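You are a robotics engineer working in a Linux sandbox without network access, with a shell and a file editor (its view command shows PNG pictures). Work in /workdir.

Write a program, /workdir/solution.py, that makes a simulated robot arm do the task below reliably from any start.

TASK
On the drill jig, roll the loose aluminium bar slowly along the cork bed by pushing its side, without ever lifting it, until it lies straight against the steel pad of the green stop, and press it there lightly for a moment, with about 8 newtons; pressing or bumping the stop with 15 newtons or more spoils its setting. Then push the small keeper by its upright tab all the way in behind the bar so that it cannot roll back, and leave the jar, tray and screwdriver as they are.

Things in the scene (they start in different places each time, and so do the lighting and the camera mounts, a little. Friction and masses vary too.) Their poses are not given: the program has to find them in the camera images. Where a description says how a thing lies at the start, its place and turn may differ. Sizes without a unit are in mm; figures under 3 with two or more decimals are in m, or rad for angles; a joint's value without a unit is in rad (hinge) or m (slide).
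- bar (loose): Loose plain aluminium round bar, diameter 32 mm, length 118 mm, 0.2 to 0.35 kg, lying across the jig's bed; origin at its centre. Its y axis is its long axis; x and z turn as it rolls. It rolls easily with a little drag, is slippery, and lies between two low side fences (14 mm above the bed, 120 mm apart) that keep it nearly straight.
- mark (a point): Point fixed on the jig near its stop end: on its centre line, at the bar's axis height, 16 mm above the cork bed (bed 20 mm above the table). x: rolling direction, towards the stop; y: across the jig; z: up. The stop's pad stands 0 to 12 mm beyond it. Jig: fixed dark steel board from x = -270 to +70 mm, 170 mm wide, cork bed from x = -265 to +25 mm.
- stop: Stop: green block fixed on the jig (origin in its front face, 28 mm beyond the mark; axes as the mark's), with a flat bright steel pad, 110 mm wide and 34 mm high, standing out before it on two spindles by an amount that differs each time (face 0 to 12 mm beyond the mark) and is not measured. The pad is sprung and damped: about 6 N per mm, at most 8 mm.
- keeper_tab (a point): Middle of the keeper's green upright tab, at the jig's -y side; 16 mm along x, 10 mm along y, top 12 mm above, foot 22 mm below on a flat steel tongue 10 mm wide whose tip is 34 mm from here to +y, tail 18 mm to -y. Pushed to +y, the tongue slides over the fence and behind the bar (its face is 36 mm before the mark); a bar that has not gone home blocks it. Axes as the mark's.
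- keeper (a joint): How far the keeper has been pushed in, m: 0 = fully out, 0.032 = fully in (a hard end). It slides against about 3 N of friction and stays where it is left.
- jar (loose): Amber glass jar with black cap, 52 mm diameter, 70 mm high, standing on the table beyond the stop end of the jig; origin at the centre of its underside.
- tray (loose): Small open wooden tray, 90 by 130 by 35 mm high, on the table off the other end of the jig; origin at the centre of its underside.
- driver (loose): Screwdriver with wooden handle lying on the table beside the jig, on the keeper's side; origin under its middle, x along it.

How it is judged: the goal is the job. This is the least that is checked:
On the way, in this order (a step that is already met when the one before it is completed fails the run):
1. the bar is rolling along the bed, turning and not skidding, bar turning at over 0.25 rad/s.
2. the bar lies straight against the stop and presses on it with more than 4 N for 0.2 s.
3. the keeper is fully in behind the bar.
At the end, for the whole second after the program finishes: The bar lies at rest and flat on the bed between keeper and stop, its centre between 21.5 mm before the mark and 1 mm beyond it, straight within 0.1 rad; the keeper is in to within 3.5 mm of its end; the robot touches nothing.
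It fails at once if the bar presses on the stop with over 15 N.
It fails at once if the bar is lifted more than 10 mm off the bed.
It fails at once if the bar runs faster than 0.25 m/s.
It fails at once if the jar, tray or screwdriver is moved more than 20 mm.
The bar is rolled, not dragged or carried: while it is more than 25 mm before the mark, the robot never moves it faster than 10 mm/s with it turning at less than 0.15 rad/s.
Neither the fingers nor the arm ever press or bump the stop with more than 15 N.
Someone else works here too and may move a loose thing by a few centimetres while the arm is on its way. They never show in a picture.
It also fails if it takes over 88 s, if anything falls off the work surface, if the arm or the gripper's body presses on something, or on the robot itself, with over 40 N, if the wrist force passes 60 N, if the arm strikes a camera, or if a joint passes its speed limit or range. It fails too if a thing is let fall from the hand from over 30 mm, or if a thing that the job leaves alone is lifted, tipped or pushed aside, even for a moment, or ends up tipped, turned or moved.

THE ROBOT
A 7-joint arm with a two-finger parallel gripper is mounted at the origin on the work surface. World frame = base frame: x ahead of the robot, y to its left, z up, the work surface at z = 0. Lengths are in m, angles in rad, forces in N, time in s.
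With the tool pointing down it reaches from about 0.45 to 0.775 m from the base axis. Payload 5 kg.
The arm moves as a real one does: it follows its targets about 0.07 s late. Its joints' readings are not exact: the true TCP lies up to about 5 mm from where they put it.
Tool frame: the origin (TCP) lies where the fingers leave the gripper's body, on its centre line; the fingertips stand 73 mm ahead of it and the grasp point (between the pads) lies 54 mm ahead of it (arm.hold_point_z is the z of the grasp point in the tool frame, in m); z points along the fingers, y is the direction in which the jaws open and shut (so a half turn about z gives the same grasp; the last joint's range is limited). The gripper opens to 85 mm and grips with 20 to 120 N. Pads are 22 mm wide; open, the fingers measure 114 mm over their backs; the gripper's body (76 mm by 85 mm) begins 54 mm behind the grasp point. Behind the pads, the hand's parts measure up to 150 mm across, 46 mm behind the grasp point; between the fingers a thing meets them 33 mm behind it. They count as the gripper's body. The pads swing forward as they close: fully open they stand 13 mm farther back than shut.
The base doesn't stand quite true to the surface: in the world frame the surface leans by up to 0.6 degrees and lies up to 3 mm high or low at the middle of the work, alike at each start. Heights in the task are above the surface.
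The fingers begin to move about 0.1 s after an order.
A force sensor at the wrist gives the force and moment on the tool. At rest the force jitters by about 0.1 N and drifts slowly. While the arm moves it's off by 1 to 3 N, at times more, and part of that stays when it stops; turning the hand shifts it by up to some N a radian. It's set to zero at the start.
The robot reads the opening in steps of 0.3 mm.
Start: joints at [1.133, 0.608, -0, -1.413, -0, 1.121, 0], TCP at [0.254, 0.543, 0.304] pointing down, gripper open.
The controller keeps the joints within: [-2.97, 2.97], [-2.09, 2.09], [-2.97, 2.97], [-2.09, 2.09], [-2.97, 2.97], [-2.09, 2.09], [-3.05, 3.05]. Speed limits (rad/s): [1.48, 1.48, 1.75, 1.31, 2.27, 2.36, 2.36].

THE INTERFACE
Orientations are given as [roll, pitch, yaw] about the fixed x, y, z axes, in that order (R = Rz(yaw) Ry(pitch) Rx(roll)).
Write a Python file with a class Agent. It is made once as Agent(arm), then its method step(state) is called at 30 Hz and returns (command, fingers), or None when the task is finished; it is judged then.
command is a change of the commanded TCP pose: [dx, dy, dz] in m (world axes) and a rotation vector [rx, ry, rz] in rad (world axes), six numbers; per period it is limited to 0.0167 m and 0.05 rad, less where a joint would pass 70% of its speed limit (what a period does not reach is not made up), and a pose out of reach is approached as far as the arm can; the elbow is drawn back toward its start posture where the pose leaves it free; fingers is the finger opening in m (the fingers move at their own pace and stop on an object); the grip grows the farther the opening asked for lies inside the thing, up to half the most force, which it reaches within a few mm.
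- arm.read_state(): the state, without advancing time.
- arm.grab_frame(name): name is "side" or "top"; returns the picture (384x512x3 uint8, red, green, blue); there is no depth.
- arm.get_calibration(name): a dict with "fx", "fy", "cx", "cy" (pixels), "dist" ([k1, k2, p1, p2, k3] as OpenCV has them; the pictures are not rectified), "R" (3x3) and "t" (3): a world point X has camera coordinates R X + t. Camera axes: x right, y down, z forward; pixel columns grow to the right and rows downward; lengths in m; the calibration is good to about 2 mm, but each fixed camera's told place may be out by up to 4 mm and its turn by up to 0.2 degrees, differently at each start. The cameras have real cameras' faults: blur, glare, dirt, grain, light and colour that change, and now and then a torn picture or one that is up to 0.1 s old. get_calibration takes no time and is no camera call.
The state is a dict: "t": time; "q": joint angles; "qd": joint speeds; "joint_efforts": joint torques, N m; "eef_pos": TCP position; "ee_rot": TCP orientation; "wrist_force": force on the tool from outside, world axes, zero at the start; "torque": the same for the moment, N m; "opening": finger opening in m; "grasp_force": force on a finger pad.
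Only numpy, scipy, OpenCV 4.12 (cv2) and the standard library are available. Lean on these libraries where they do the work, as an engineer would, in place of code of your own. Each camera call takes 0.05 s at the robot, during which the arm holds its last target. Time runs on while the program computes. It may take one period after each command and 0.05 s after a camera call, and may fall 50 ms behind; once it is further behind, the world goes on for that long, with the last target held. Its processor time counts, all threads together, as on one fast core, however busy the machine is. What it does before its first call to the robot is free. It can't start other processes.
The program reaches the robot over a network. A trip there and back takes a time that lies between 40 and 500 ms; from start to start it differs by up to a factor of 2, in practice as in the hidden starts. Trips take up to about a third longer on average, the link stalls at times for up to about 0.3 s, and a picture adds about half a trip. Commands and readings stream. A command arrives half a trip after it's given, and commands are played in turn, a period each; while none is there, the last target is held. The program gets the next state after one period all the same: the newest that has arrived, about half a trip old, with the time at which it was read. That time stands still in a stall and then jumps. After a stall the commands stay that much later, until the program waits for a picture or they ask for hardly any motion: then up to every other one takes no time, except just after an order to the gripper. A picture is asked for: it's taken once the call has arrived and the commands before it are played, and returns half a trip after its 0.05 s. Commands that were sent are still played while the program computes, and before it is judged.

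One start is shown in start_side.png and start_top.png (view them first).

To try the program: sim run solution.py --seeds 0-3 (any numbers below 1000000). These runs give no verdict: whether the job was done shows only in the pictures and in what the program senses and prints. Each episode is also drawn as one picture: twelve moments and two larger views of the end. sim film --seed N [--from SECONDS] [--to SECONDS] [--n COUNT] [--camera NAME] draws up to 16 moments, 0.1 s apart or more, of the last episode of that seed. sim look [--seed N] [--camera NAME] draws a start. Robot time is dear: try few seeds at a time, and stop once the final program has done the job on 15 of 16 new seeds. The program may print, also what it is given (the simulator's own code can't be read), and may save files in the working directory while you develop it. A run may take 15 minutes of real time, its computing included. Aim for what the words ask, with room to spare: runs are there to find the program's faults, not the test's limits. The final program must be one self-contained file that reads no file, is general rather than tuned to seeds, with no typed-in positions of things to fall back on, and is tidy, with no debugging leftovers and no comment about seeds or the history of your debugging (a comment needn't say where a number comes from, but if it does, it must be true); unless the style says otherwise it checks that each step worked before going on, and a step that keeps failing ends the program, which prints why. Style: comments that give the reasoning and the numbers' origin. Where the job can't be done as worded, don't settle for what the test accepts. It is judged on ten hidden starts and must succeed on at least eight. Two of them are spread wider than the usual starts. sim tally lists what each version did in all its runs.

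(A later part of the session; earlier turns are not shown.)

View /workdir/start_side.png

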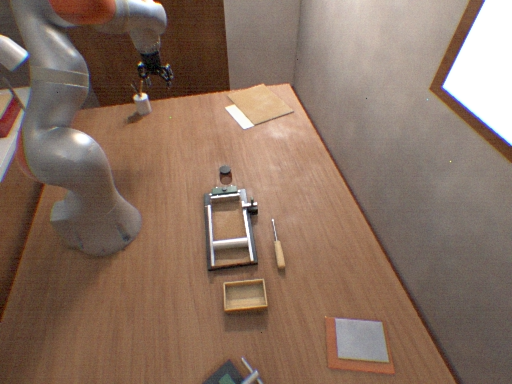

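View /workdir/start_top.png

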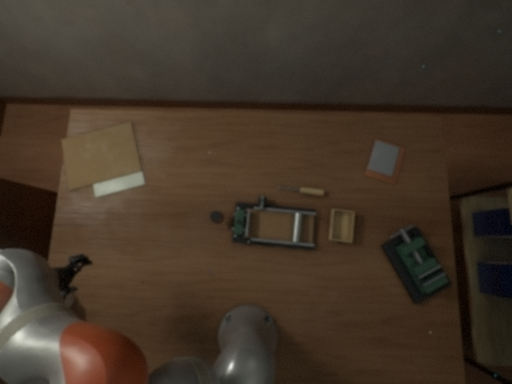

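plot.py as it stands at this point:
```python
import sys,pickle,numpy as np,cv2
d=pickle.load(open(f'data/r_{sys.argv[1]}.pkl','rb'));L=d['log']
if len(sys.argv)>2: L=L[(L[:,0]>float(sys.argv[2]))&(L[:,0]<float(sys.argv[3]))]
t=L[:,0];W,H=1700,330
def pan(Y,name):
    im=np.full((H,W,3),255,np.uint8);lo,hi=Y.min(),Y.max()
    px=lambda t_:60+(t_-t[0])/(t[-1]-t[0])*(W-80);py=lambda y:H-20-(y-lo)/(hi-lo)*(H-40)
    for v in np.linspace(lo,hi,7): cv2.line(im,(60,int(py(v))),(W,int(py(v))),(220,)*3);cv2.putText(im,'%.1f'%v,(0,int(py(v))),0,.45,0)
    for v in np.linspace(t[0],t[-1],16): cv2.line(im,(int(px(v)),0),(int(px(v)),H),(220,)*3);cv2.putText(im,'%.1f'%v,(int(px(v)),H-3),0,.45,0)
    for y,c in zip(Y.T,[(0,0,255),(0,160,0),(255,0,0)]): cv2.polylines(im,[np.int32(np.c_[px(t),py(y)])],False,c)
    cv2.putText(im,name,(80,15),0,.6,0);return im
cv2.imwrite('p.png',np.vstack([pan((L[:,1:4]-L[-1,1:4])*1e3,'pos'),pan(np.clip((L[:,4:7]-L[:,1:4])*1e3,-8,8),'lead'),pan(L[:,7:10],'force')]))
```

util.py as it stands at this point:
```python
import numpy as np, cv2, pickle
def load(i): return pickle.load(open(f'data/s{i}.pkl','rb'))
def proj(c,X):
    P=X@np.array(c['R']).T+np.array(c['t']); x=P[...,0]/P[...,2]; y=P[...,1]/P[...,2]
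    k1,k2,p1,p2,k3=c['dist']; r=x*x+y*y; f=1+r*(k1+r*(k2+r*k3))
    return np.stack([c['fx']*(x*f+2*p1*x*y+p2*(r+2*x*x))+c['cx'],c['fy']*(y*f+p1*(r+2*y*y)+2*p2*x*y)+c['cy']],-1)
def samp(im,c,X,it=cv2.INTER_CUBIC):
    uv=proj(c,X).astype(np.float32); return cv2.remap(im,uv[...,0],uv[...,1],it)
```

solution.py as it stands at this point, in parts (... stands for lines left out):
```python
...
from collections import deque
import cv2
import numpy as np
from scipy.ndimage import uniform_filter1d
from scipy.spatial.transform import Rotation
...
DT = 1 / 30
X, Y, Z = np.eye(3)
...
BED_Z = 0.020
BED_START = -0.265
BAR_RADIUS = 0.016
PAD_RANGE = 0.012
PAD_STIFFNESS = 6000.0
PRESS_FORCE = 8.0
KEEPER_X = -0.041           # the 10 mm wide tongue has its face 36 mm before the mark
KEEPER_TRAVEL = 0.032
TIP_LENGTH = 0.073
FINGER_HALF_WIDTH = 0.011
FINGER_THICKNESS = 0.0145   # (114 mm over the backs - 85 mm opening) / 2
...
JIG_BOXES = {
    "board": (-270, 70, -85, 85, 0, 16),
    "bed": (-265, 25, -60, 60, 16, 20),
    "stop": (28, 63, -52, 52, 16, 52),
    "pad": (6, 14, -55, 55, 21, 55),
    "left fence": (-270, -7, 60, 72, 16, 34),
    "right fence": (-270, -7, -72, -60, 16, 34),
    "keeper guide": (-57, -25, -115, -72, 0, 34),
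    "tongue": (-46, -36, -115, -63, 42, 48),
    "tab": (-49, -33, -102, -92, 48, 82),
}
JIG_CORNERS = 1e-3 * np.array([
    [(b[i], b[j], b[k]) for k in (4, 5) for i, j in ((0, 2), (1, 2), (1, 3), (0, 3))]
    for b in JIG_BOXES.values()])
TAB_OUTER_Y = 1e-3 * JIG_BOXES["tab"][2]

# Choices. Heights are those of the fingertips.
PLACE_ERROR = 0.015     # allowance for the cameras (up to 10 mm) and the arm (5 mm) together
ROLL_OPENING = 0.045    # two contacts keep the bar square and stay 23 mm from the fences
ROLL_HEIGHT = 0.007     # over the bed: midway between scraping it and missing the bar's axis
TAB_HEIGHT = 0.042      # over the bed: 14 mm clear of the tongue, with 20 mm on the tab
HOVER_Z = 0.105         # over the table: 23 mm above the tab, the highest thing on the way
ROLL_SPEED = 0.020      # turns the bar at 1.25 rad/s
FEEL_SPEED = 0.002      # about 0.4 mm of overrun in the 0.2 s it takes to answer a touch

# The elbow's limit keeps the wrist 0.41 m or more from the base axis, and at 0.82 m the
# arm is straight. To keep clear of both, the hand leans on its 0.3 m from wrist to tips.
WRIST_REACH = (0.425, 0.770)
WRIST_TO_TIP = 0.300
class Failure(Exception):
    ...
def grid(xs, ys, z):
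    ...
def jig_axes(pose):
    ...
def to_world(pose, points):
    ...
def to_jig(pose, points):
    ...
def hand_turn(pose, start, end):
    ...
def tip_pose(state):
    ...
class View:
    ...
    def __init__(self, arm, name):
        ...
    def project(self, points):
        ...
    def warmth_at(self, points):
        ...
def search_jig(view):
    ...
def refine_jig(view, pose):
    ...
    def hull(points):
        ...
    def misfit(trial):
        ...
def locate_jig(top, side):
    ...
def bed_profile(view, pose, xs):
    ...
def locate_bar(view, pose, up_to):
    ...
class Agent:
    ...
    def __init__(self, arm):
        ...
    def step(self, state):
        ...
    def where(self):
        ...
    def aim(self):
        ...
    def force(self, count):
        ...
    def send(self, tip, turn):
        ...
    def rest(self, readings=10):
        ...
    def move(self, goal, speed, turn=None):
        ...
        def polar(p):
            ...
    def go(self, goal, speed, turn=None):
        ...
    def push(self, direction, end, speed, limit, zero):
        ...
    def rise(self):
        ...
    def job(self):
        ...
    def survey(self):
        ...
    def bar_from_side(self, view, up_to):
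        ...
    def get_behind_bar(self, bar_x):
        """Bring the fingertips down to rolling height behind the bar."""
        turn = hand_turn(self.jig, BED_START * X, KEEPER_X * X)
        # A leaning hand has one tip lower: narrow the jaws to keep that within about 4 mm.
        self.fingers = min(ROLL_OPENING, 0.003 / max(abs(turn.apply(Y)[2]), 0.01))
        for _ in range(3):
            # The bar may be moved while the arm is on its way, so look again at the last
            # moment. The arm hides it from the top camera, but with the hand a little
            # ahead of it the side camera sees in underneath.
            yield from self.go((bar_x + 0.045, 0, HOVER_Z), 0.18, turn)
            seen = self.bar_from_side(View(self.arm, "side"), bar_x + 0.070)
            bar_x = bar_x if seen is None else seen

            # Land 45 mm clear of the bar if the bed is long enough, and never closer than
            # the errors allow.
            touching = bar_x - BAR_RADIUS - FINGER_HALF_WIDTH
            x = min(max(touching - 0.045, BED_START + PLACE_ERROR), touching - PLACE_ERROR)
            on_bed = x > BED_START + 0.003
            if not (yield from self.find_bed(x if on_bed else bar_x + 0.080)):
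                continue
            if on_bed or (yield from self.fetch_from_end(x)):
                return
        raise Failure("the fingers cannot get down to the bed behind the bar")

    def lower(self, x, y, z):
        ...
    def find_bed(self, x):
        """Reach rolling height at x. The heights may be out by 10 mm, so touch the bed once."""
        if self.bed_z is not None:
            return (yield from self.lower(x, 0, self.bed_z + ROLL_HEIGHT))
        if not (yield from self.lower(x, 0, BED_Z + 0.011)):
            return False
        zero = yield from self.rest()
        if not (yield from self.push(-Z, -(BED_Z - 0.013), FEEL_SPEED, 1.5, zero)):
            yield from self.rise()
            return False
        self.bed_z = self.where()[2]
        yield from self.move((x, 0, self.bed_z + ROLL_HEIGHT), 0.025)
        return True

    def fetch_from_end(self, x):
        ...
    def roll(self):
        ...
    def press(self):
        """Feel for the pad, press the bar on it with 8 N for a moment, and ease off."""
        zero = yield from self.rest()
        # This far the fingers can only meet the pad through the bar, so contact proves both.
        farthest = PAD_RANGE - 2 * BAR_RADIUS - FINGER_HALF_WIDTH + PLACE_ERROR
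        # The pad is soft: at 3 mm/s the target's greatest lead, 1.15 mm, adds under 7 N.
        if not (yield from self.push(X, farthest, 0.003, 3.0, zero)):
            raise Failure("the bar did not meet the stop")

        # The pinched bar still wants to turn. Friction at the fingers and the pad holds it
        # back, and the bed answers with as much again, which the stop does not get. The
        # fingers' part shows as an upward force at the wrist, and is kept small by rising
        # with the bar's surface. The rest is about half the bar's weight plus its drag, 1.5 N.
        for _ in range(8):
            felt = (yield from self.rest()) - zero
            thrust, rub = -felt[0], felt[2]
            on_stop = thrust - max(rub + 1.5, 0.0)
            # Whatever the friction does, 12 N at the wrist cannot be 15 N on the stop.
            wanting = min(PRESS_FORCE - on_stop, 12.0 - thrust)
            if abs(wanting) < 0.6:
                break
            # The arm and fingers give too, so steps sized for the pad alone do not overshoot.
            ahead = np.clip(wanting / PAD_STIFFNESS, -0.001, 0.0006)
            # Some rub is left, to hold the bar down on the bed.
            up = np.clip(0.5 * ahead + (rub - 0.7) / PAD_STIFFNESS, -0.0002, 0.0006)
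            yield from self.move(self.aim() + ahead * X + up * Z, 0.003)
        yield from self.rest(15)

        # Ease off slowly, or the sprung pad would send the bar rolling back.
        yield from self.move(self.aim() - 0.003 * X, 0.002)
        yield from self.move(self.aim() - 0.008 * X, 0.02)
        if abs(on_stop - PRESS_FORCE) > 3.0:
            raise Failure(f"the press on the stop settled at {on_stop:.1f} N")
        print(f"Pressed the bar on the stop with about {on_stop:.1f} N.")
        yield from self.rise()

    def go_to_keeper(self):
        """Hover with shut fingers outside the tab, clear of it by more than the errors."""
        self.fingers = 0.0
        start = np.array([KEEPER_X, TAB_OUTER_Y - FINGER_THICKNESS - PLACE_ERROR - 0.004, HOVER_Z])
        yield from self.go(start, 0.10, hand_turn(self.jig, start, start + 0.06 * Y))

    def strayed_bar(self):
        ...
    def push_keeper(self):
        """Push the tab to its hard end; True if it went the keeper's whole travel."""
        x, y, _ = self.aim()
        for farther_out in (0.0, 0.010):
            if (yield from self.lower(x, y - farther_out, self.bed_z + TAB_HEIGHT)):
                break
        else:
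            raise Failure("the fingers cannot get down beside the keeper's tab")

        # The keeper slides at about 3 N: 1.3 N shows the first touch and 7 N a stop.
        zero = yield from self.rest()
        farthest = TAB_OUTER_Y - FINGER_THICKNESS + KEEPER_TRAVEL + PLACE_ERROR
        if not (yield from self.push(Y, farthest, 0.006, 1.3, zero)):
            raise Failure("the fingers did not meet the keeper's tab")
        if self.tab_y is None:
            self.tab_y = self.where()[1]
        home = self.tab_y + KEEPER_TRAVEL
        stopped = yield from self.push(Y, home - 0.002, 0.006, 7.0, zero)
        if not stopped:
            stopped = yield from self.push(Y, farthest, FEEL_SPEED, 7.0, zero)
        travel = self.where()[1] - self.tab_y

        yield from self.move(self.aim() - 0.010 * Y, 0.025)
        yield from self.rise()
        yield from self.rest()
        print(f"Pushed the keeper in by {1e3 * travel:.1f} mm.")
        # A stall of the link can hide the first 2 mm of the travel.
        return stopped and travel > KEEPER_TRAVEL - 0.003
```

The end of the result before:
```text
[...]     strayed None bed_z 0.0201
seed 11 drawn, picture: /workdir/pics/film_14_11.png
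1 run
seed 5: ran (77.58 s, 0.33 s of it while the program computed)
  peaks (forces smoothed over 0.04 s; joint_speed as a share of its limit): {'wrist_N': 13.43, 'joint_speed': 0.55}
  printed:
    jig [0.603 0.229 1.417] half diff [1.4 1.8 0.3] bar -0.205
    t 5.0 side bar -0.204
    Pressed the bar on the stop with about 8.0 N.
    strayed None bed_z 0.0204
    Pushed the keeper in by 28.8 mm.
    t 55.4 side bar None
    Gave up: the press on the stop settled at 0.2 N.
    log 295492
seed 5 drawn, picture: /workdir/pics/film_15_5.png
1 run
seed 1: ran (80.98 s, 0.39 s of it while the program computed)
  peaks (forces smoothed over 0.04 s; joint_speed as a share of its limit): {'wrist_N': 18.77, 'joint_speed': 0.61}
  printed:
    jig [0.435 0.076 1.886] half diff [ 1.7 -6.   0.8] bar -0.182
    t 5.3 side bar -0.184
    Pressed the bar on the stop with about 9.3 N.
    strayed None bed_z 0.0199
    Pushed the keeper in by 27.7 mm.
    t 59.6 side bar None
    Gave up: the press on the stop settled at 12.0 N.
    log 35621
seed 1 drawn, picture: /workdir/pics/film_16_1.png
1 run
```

```bash
cd /workdir; python3 plot.py 295492 42 54; cp p.png p1.png; python3 plot.py 35621 46 58; cp p.png p2.png;  python3 plot.py 35621 10 42; python3 -c "
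import pickle,numpy as np,cv2
from util import *; import solution as S
o=[]
for k in('295492','35621'):
  d=pickle.load(open(f'data/r_{k}.pkl','rb'));F=[f for t,n,f in d['fr'] if n=='side']
  X=S.to_world(d['jig'],S.grid(np.arange(-.28,.1,.001),np.arange(.1,-.16,-.001),.036))
  o.append(np.hstack([samp(np.median(F[i:i+3],0).astype(np.uint8),d['cal']['side'],X)[...,::-1] for i in range(0,len(F),3)]))
cv2.imwrite('z.png',np.vstack(o))"
```

View /workdir/p1.png

View /workdir/p2.png

View /workdir/p.png

View /workdir/z.png

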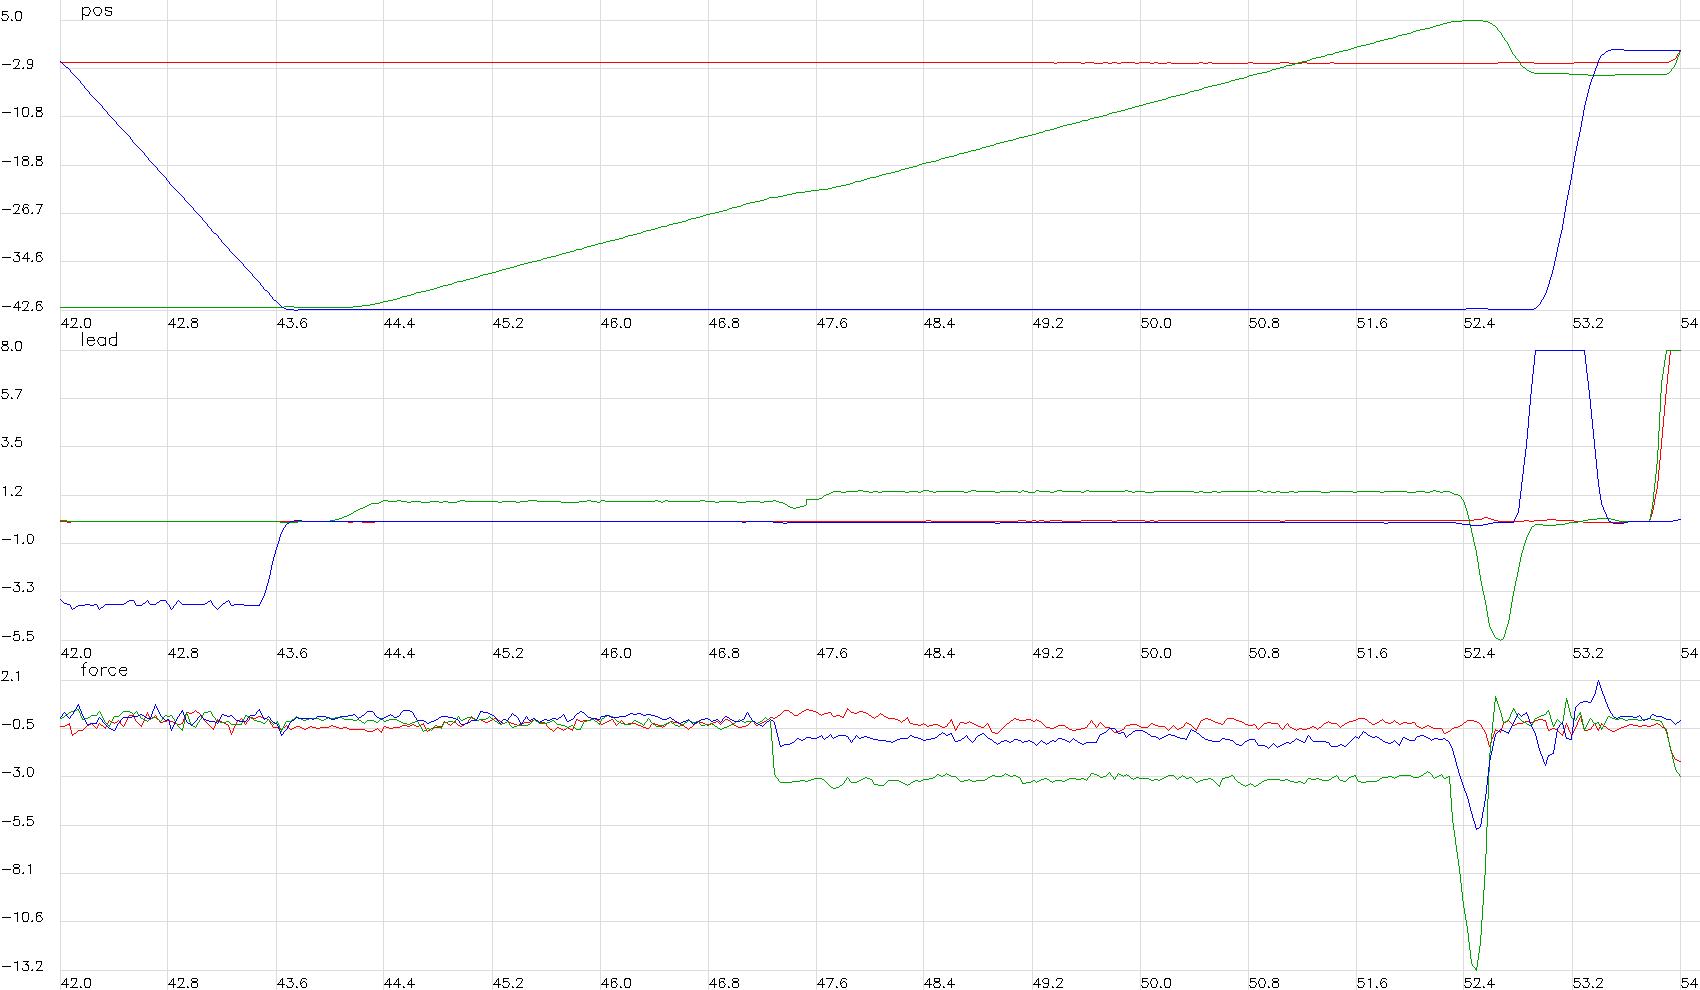

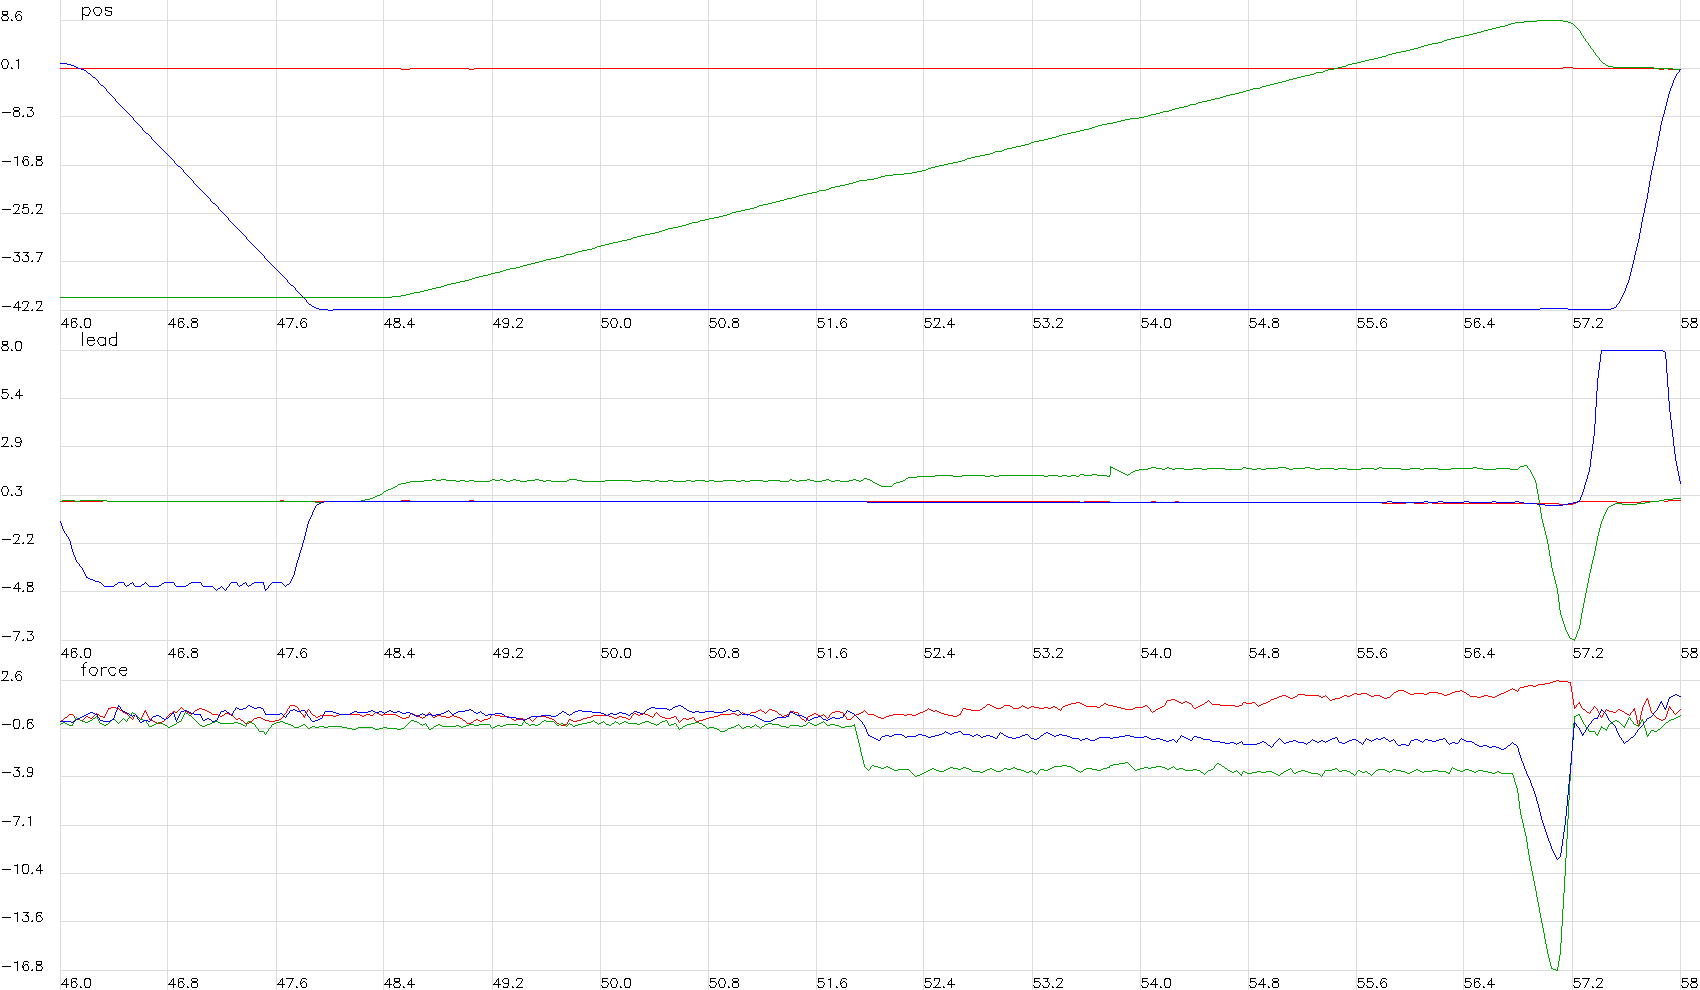

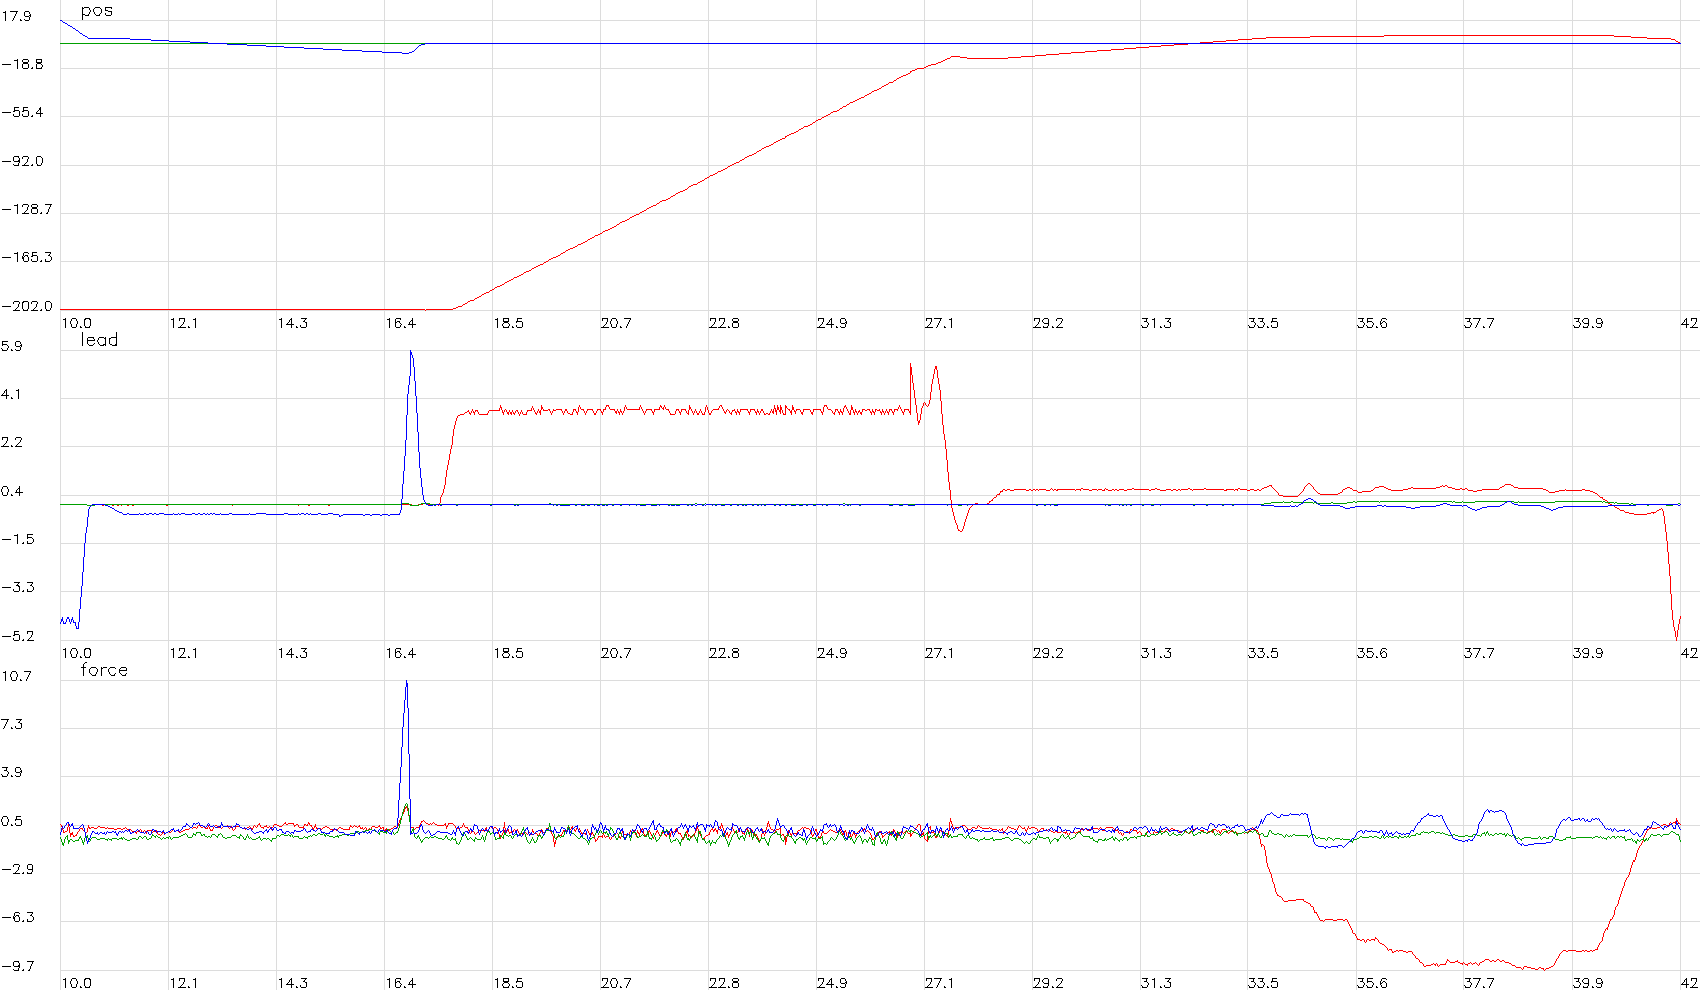

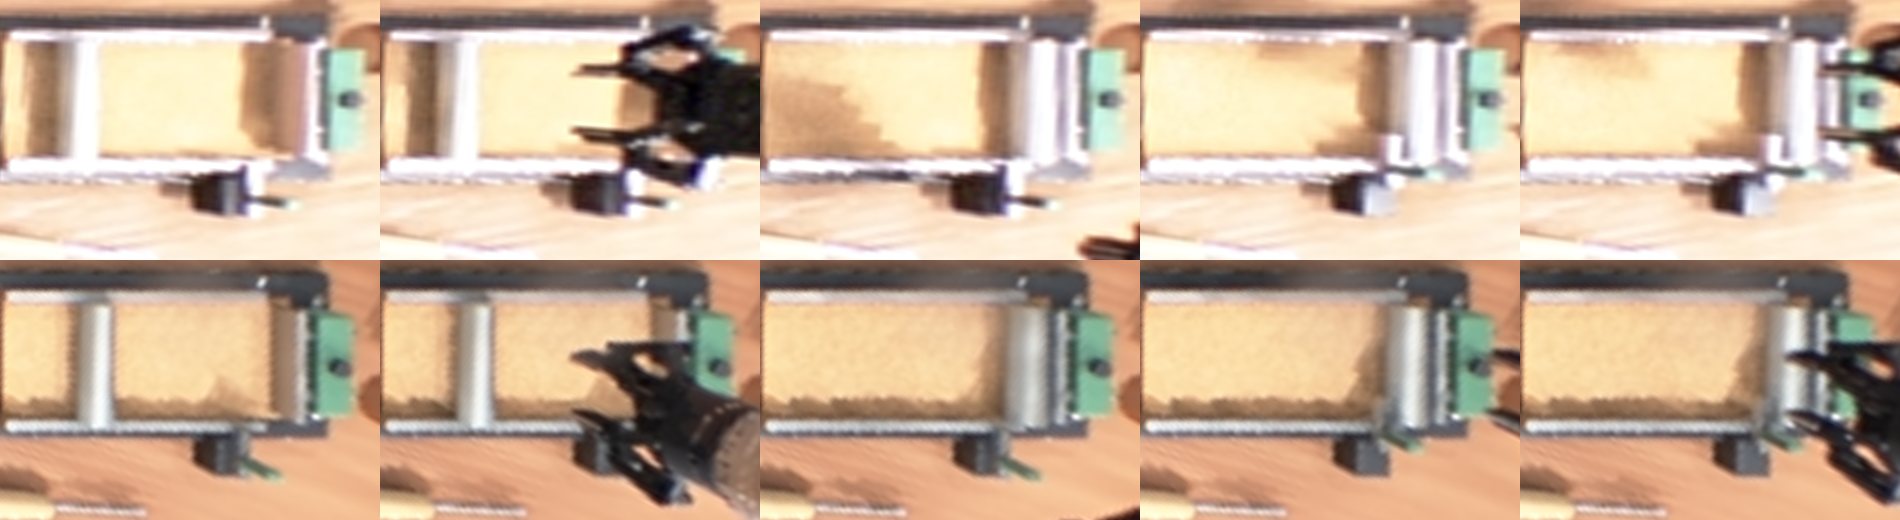

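```bash
cd /workdir; cat > tab.py <<'E'
import pickle,numpy as np,cv2,sys
from util import *; import solution as S
class A:
    def __init__(s,c,F): s.c=c; s.F=list(F)
    def get_calibration(s,n): return s.c[n]
    def grab_frame(s,n): return s.F.pop()
def taby(v,p):
    ys=np.arange(-.115,-.05,.00025); g=0
    for z in (.062,.068,.074,.079):
        uv=v.project(S.to_world(p,S.grid(np.array([-.047,-.043]),ys,z))).astype(np.float32)
        f=cv2.remap(v.features,uv,None,cv2.INTER_CUBIC).mean(1); g=g+(f[:,1]/2-f[:,2])
    g=S.uniform_filter1d(g,32); return ys[np.argmax(g)]*1e3
for k in sys.argv[1:]:
    d=pickle.load(open(f'data/r_{k}.pkl','rb'));F=[f for t,n,f in d['fr'] if n=='side'];L=d['log']
    V=[S.View(A(d['cal'],F[i:i+3]),'side') for i in range(0,len(F),3)]; p=S.refine_jig(V[0],d['jig'])[0]
    m=(L[:,2]<-.06)&(L[:,3]<.07)&(L[:,8]<-2.3)
    print(k,'tab y in pictures',[round(float(taby(v,p)),1) for v in V],'finger y %.1f -> %.1f'%(L[m,2].min()*1e3,L[m,2].max()*1e3))
E
python3 tab.py 372386 295492 35621; python3 plot.py 295492 58 76; cp p.png p1.png; python3 plot.py 35621 64 80;  python3 -c "
import pickle,numpy as np
np.set_printoptions(precision=2,suppress=True,linewidth=150)
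for k,a,b in(('35621',33.4,41.6),('295492',31,39)):
  L=pickle.load(open(f'data/r_{k}.pkl','rb'))['log'];L[:,1:7]*=1e3
  print(L[(L[:,0]>a)&(L[:,0]<b)][::6,[0,1,4,3,6,7,9]])"
```

View /workdir/p1.png

View /workdir/p.png

```text
372386 tab y in pictures [-99.2, -99.2, -69.0] finger y -118.6 -> -86.0
295492 tab y in pictures [-112.2, -115.0, -115.0, -115.0, -66.5] finger y -117.4 -> -88.3
35621 tab y in pictures [-95.0, -56.0, -95.0, -66.0, -65.2] finger y -115.0 -> -86.9
[[ 33.42 -44.92 -44.33  26.93  26.92  -0.07   0.08]
 [ 33.62 -44.27 -43.73  26.94  26.92   0.09   0.35]
 [ 33.83 -43.78 -43.13  26.96  26.92  -1.93   1.15]
 [ 34.01 -43.37 -42.83  26.98  26.92  -4.17   1.13]
 [ 34.22 -43.16 -42.83  26.98  26.92  -4.9    1.13]
 [ 34.42 -43.15 -42.83  26.98  26.92  -4.8    1.19]
 [ 34.62 -43.13 -42.38  27.    27.21  -4.97   1.21]
 [ 34.81 -42.73 -42.23  27.23  27.3   -5.73  -0.94]
 [ 35.02 -42.63 -42.23  27.33  27.3   -6.22  -1.01]
 [ 35.22 -42.62 -42.22  27.32  27.3   -6.2   -1.08]
 [ 35.42 -42.61 -41.95  27.32  27.18  -6.22  -0.86]
 [ 35.62 -42.42 -41.91  27.23  27.16  -7.6   -0.03]
 [ 35.83 -42.4  -41.91  27.22  27.16  -7.57   0.01]
 [ 36.02 -42.39 -41.72  27.22  27.17  -7.68  -0.08]
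 [ 36.23 -42.24 -41.66  27.22  27.17  -8.35  -0.28]
 [ 36.42 -42.21 -41.66  27.22  27.17  -8.41  -0.11]
 [ 36.62 -42.21 -41.6   27.23  27.11  -8.42  -0.12]
 [ 36.83 -42.17 -41.56  27.17  27.07  -9.02   0.68]
 [ 37.02 -42.16 -41.56  27.15  27.07  -9.42   1.27]
 [ 37.22 -42.16 -41.5   27.15  27.13  -9.47   1.04]
 [ 37.42 -42.08 -41.41  27.21  27.21  -9.11   0.12]
 [ 37.62 -42.01 -41.41  27.26  27.21  -9.19  -0.62]
 [ 37.81 -41.99 -41.44  27.25  27.16  -9.28  -0.54]
 [ 38.02 -42.08 -41.53  27.19  27.01  -9.42   0.44]
 [ 38.23 -42.12 -41.53  27.09  27.01  -9.05   1.38]
 [ 38.42 -42.11 -41.5   27.1   27.04  -9.06   1.46]
 [ 38.62 -42.05 -41.28  27.14  27.25  -9.3    0.6 ]
 [ 38.82 -41.89 -41.28  27.29  27.25  -9.57  -0.85]
 [ 38.92 -41.9  -41.28  27.3   27.25  -9.52  -0.94]
 [ 39.22 -41.89 -41.28  27.3   27.25  -9.57  -0.81]
 [ 39.42 -41.91 -41.44  27.29  27.1   -9.59  -0.73]
 [ 39.61 -42.03 -41.5   27.16  27.05  -8.68   0.48]
 [ 39.82 -42.04 -41.5   27.11  27.05  -8.35   0.93]
 [ 40.02 -42.04 -41.5   27.12  27.05  -8.44   0.8 ]
 [ 40.23 -42.05 -41.53  27.12  27.05  -8.4    0.73]
 [ 40.42 -42.07 -41.78  27.12  27.05  -7.79   0.72]
 [ 40.62 -42.26 -42.25  27.1   27.05  -6.2    0.2 ]
 [ 40.81 -42.61 -42.84  27.09  27.05  -4.48   0.12]
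 [ 41.02 -43.11 -43.46  27.08  27.05  -2.45  -0.04]
 [ 41.23 -43.62 -44.    27.06  27.05  -0.87  -0.3 ]
 [ 41.42 -44.06 -44.37  27.06  27.05   0.28   0.38]]
[[ 31.02 -48.83 -48.32  27.38  27.37  -0.64   0.15]
 [ 31.23 -48.24 -47.72  27.37  27.37  -0.82   0.15]
 [ 31.43 -47.64 -47.12  27.36  27.37  -0.57   0.19]
 [ 31.63 -47.01 -46.52  27.36  27.37  -0.82   0.01]
 [ 31.82 -46.44 -45.92  27.37  27.37  -0.68   0.38]
 [ 32.02 -45.84 -45.32  27.37  27.37  -0.76   0.29]
 [ 32.23 -45.24 -44.72  27.37  27.37  -0.98   0.47]
 [ 32.42 -44.81 -44.12  27.37  27.37  -3.23   1.08]
 [ 32.62 -44.49 -44.12  27.36  27.37  -4.89   1.79]
 [ 32.83 -44.5  -44.05  27.36  27.42  -4.88   1.78]
 [ 33.03 -44.33 -43.54  27.5   27.84  -5.09   0.3 ]
 [ 33.23 -44.04 -43.52  27.76  27.85  -5.88  -0.61]
 [ 33.43 -44.05 -43.5   27.75  27.85  -6.02  -0.54]
 [ 33.62 -43.99 -43.09  27.75  27.87  -6.46  -0.44]
 [ 33.83 -43.72 -43.03  27.75  27.87  -7.7   -0.36]
 [ 33.94 -43.72 -43.03  27.75  27.87  -7.66  -0.28]
 [ 34.23 -43.73 -42.97  27.74  27.86  -7.73  -0.34]
 [ 34.42 -43.65 -42.79  27.72  27.81  -8.17  -0.18]
 [ 34.62 -43.57 -42.79  27.71  27.81  -8.77   0.45]
 [ 34.83 -43.56 -42.77  27.71  27.82  -8.8    0.46]
 [ 35.03 -43.52 -42.6   27.73  27.87  -8.82   0.12]
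 [ 35.23 -43.42 -42.6   27.74  27.87  -9.21  -0.27]
 [ 35.43 -43.42 -42.6   27.74  27.87  -9.29  -0.23]
 [ 35.63 -43.43 -42.6   27.73  27.87  -9.32  -0.19]
 [ 35.83 -43.44 -42.6   27.74  27.87  -9.47  -0.25]
 [ 36.02 -43.44 -42.65  27.74  27.87  -9.28  -0.27]
 [ 36.22 -43.5  -42.95  27.74  27.87  -8.86  -0.4 ]
 [ 36.42 -43.7  -43.44  27.75  27.87  -7.12  -0.94]
 [ 36.63 -44.06 -44.04  27.77  27.87  -5.39  -1.26]
 [ 36.83 -44.49 -44.66  27.79  27.87  -3.34  -1.08]
 [ 37.02 -44.9  -45.18  27.82  27.87  -1.4   -0.63]
 [ 37.19 -45.19 -45.51  27.87  27.87  -0.49  -0.23]
 [ 37.43 -45.41 -45.73  27.88  27.87  -0.45  -0.08]
 [ 37.63 -45.7  -50.64  27.88  27.87  -0.17   0.01]
 [ 37.83 -49.68 -53.6   27.86  28.1   -0.17  -0.3 ]
 [ 38.02 -53.58 -53.6   28.    38.44  -0.1   -0.46]
 [ 38.23 -53.63 -53.6   36.12  60.2   -1.28  -1.1 ]
 [ 38.42 -53.61 -53.6   56.54  84.5   -0.14  -0.63]
 [ 38.62 -53.57 -53.6   81.   101.44  -0.71   0.79]
 [ 38.83 -53.55 -53.48  99.51 105.    -0.82   0.58]]
```

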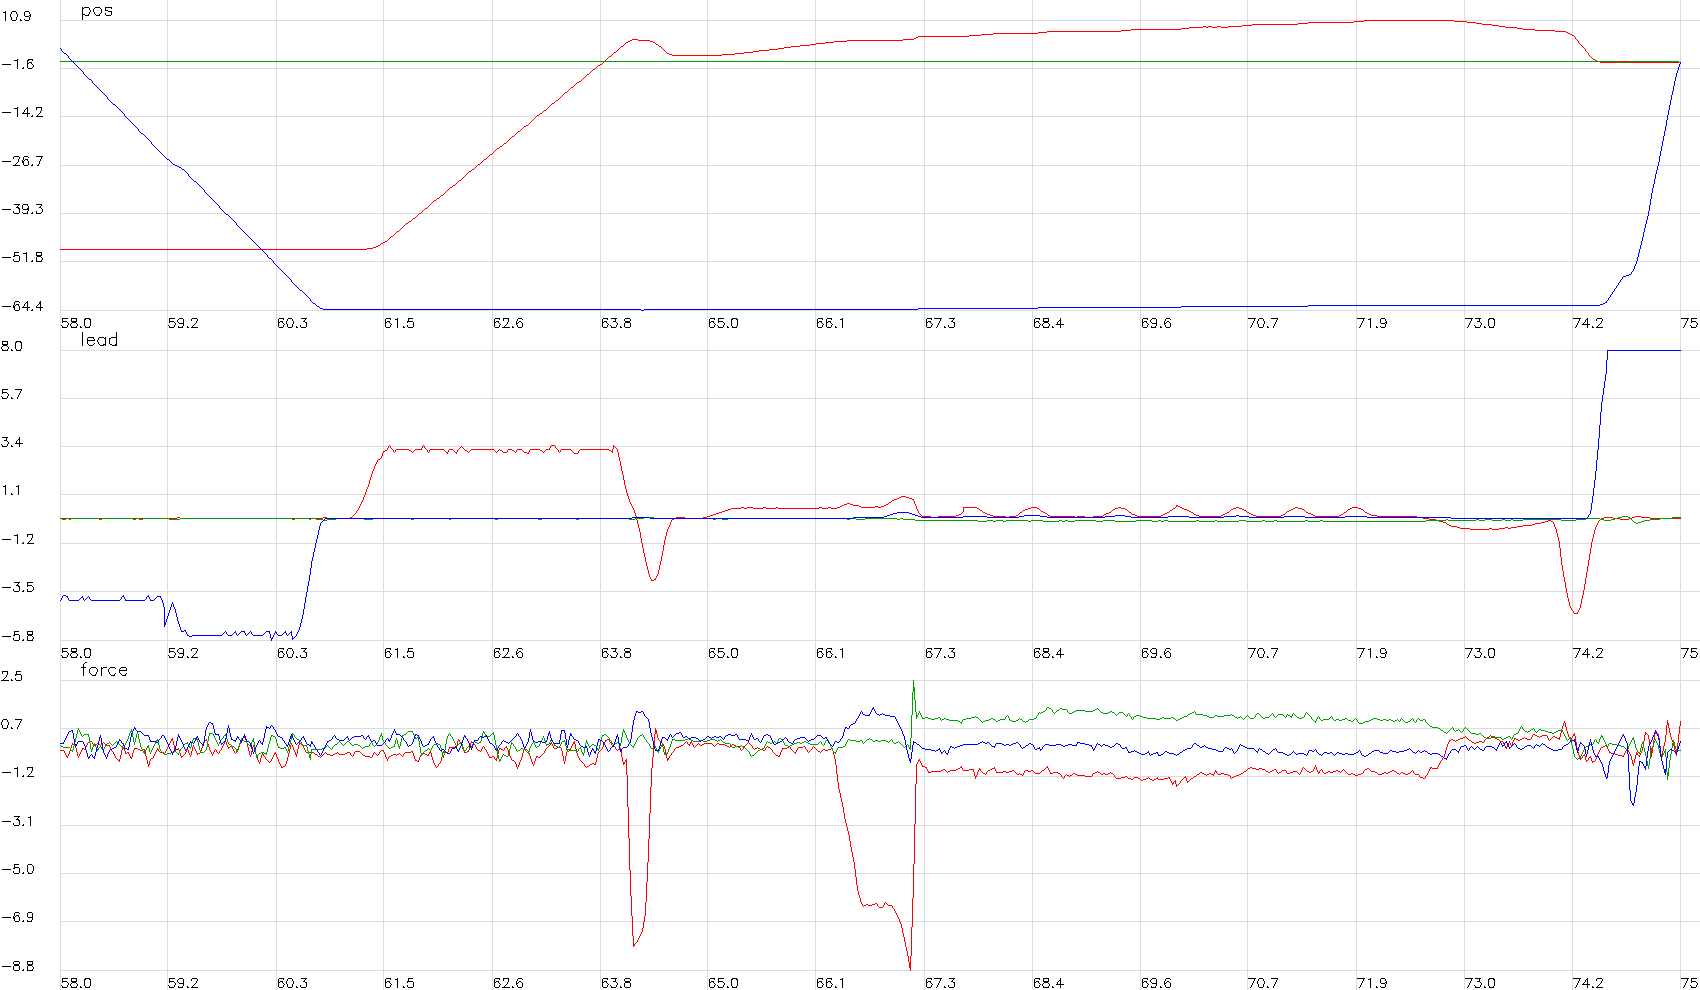

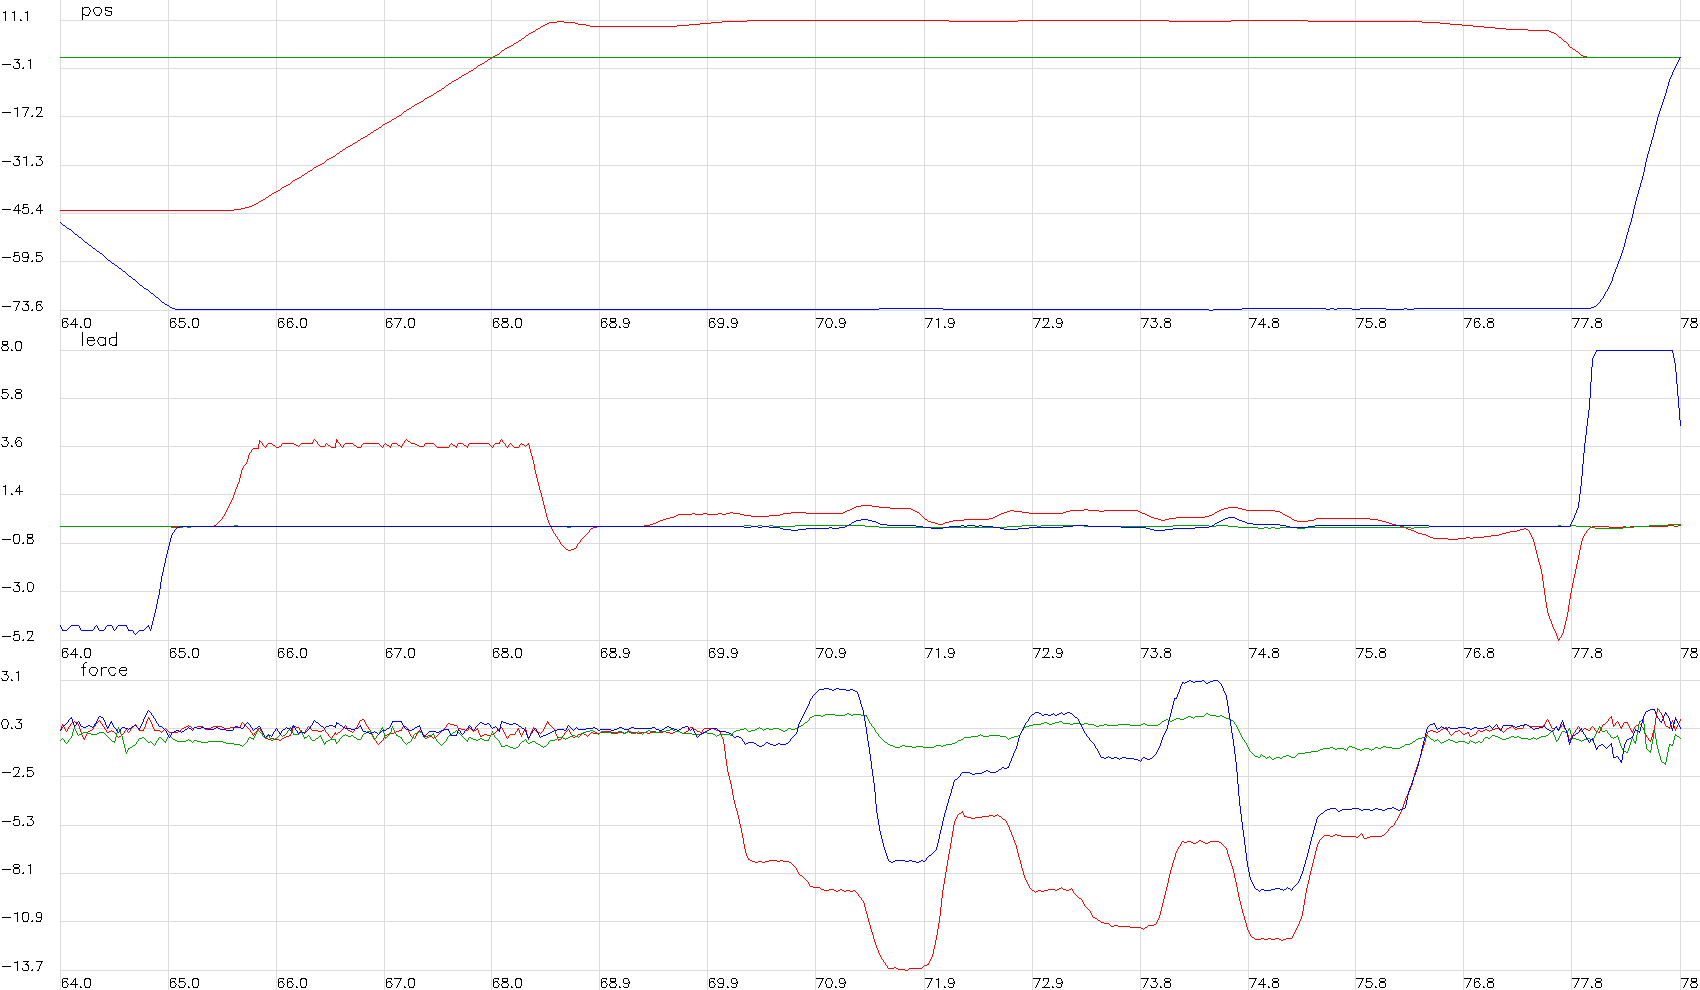

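```bash
cd /workdir; python3 - <<'E'
s=open('solution.py').read()
def r(a,b):
    global s
    assert s.count(a)==1,a; s=s.replace(a,b)
r('''TAB_OUTER_Y = 1e-3 * JIG_BOXES["tab"][2]
''','''# Found by touch: the keeper starts up to some 6 mm in (the boxes show it midway), and when
# it is fully out its tab's outer face is here.
TAB_OUTER_Y = -0.1045
''')
r("ROLL_SPEED = 0.020      # turns the bar at 1.25 rad/s","ROLL_SPEED = 0.024      # turns the bar at 1.5 rad/s; a tenth of the speed allowed")
r('''        self.fingers = min(ROLL_OPENING, 0.003 / max(abs(turn.apply(Y)[2]), 0.01))
''','''        # On a second try they stay shut, to pass the tongue wherever it stands.
        self.fingers = min(self.fingers, 0.003 / max(abs(turn.apply(Y)[2]), 0.01))
''')
r("The heights may be out by 10 mm, so touch","The heights may be out by 9 mm, so touch")
r("BED_Z + 0.011","BED_Z + 0.010")
r('''            # Some rub is left, to hold the bar down on the bed.
            up = np.clip(0.5 * ahead + (rub - 0.7) / PAD_STIFFNESS, -0.0002, 0.0006)
''','''            # The rub changes by 10 to 15 N per mm of rise, so 20 keeps this from swinging.
            # A little of it is left, to hold the bar down on the bed.
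            up = np.clip(0.3 * ahead + (rub - 0.5) / 20e3, -0.0003, 0.0003)
''')
r("if abs(wanting) < 0.6:","if abs(wanting) < 0.7:")
r("PLACE_ERROR - 0.004, HOVER_Z","PLACE_ERROR - 0.002, HOVER_Z")
r('"""Push the tab to its hard end; True if it went the keeper\'s whole travel."""','"""Push the tab until it stops; True if that was the keeper\'s own end."""')
a=s.index("        if not (yield from self.push(Y, farthest, 0.006, 1.3")
s=s[:a]+'''        if not (yield from self.push(Y, farthest, 0.007, 1.3, zero)):
            raise Failure("the fingers did not meet the keeper's tab")
        if self.tab_y is None:
            self.tab_y = self.where()[1]
        # A bar in the way stops the tongue within 7 mm. The hard end comes after the full
        # travel, less up to 7 mm of head start and 3 mm that a stalled link may hide.
        earliest_end = self.tab_y + KEEPER_TRAVEL - 0.010
        blocked = yield from self.push(Y, earliest_end, 0.007, 7.0, zero)
        is_in = not blocked and (yield from self.push(Y, farthest, 0.003, 7.0, zero))
        print(f"Pushed the keeper {1e3 * (self.where()[1] - self.tab_y):.0f} mm, "
              + ("to its end." if is_in else "but not to its end."))

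        yield from self.move(self.aim() - 0.010 * Y, 0.025)
        yield from self.rise()
        yield from self.rest()
        return is_in
'''
open('solution.py','w').write(s)
E
cat solution.py shim.py > dev.py
cat solution.py shim.py | sed 's/on_bed = x > BED_START + 0.003/on_bed = x > -0.2/' > dev2.py; cat >> dev2.py <<'E'
    skipped=False
    def press(s):
        if not s.skipped:
            s.skipped=True; print('TEST: bar left short')
            yield from s.move(s.aim()-0.008*X,0.02); yield from s.rise()
        else: yield from _A.press(s)
E
sim run dev2.py --seeds 3; sim run dev.py --seeds 11
```

```text
seed 3: ran (88.24 s, 0.37 s of it while the program computed)
  peaks (forces smoothed over 0.04 s; joint_speed as a share of its limit): {'wrist_N': 18.04, 'joint_speed': 0.7}
  printed:
    jig [0.577 0.067 1.626] half diff [ 0.   1.1 -0.7] bar -0.201
    t 5.5 side bar -0.202
    TEST: bar left short
    strayed None bed_z 0.0202
    Pushed the keeper 8 mm, but not to its end.
    t 45.8 side bar None
    Pressed the bar on the stop with about 7.3 N.
    strayed None bed_z 0.0202
    Pushed the keeper 32 mm, to its end.
    log 253391
seed 3 drawn, picture: /workdir/pics/film_17_3.png
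1 run
seed 11: ran (56.01 s, 0.4 s of it while the program computed)
  peaks (forces smoothed over 0.04 s; joint_speed as a share of its limit): {'wrist_N': 12.95, 'joint_speed': 0.37}
  printed:
    jig [0.486 0.109 1.247] half diff [ 3.2  0.8 -3.6] bar -0.197
    t 5.4 side bar -0.195
    Pressed the bar on the stop with about 7.4 N.
    strayed None bed_z 0.0201
    Pushed the keeper 26 mm, to its end.
    log 140450
seed 11 drawn, picture: /workdir/pics/film_18_11.png
1 run
```

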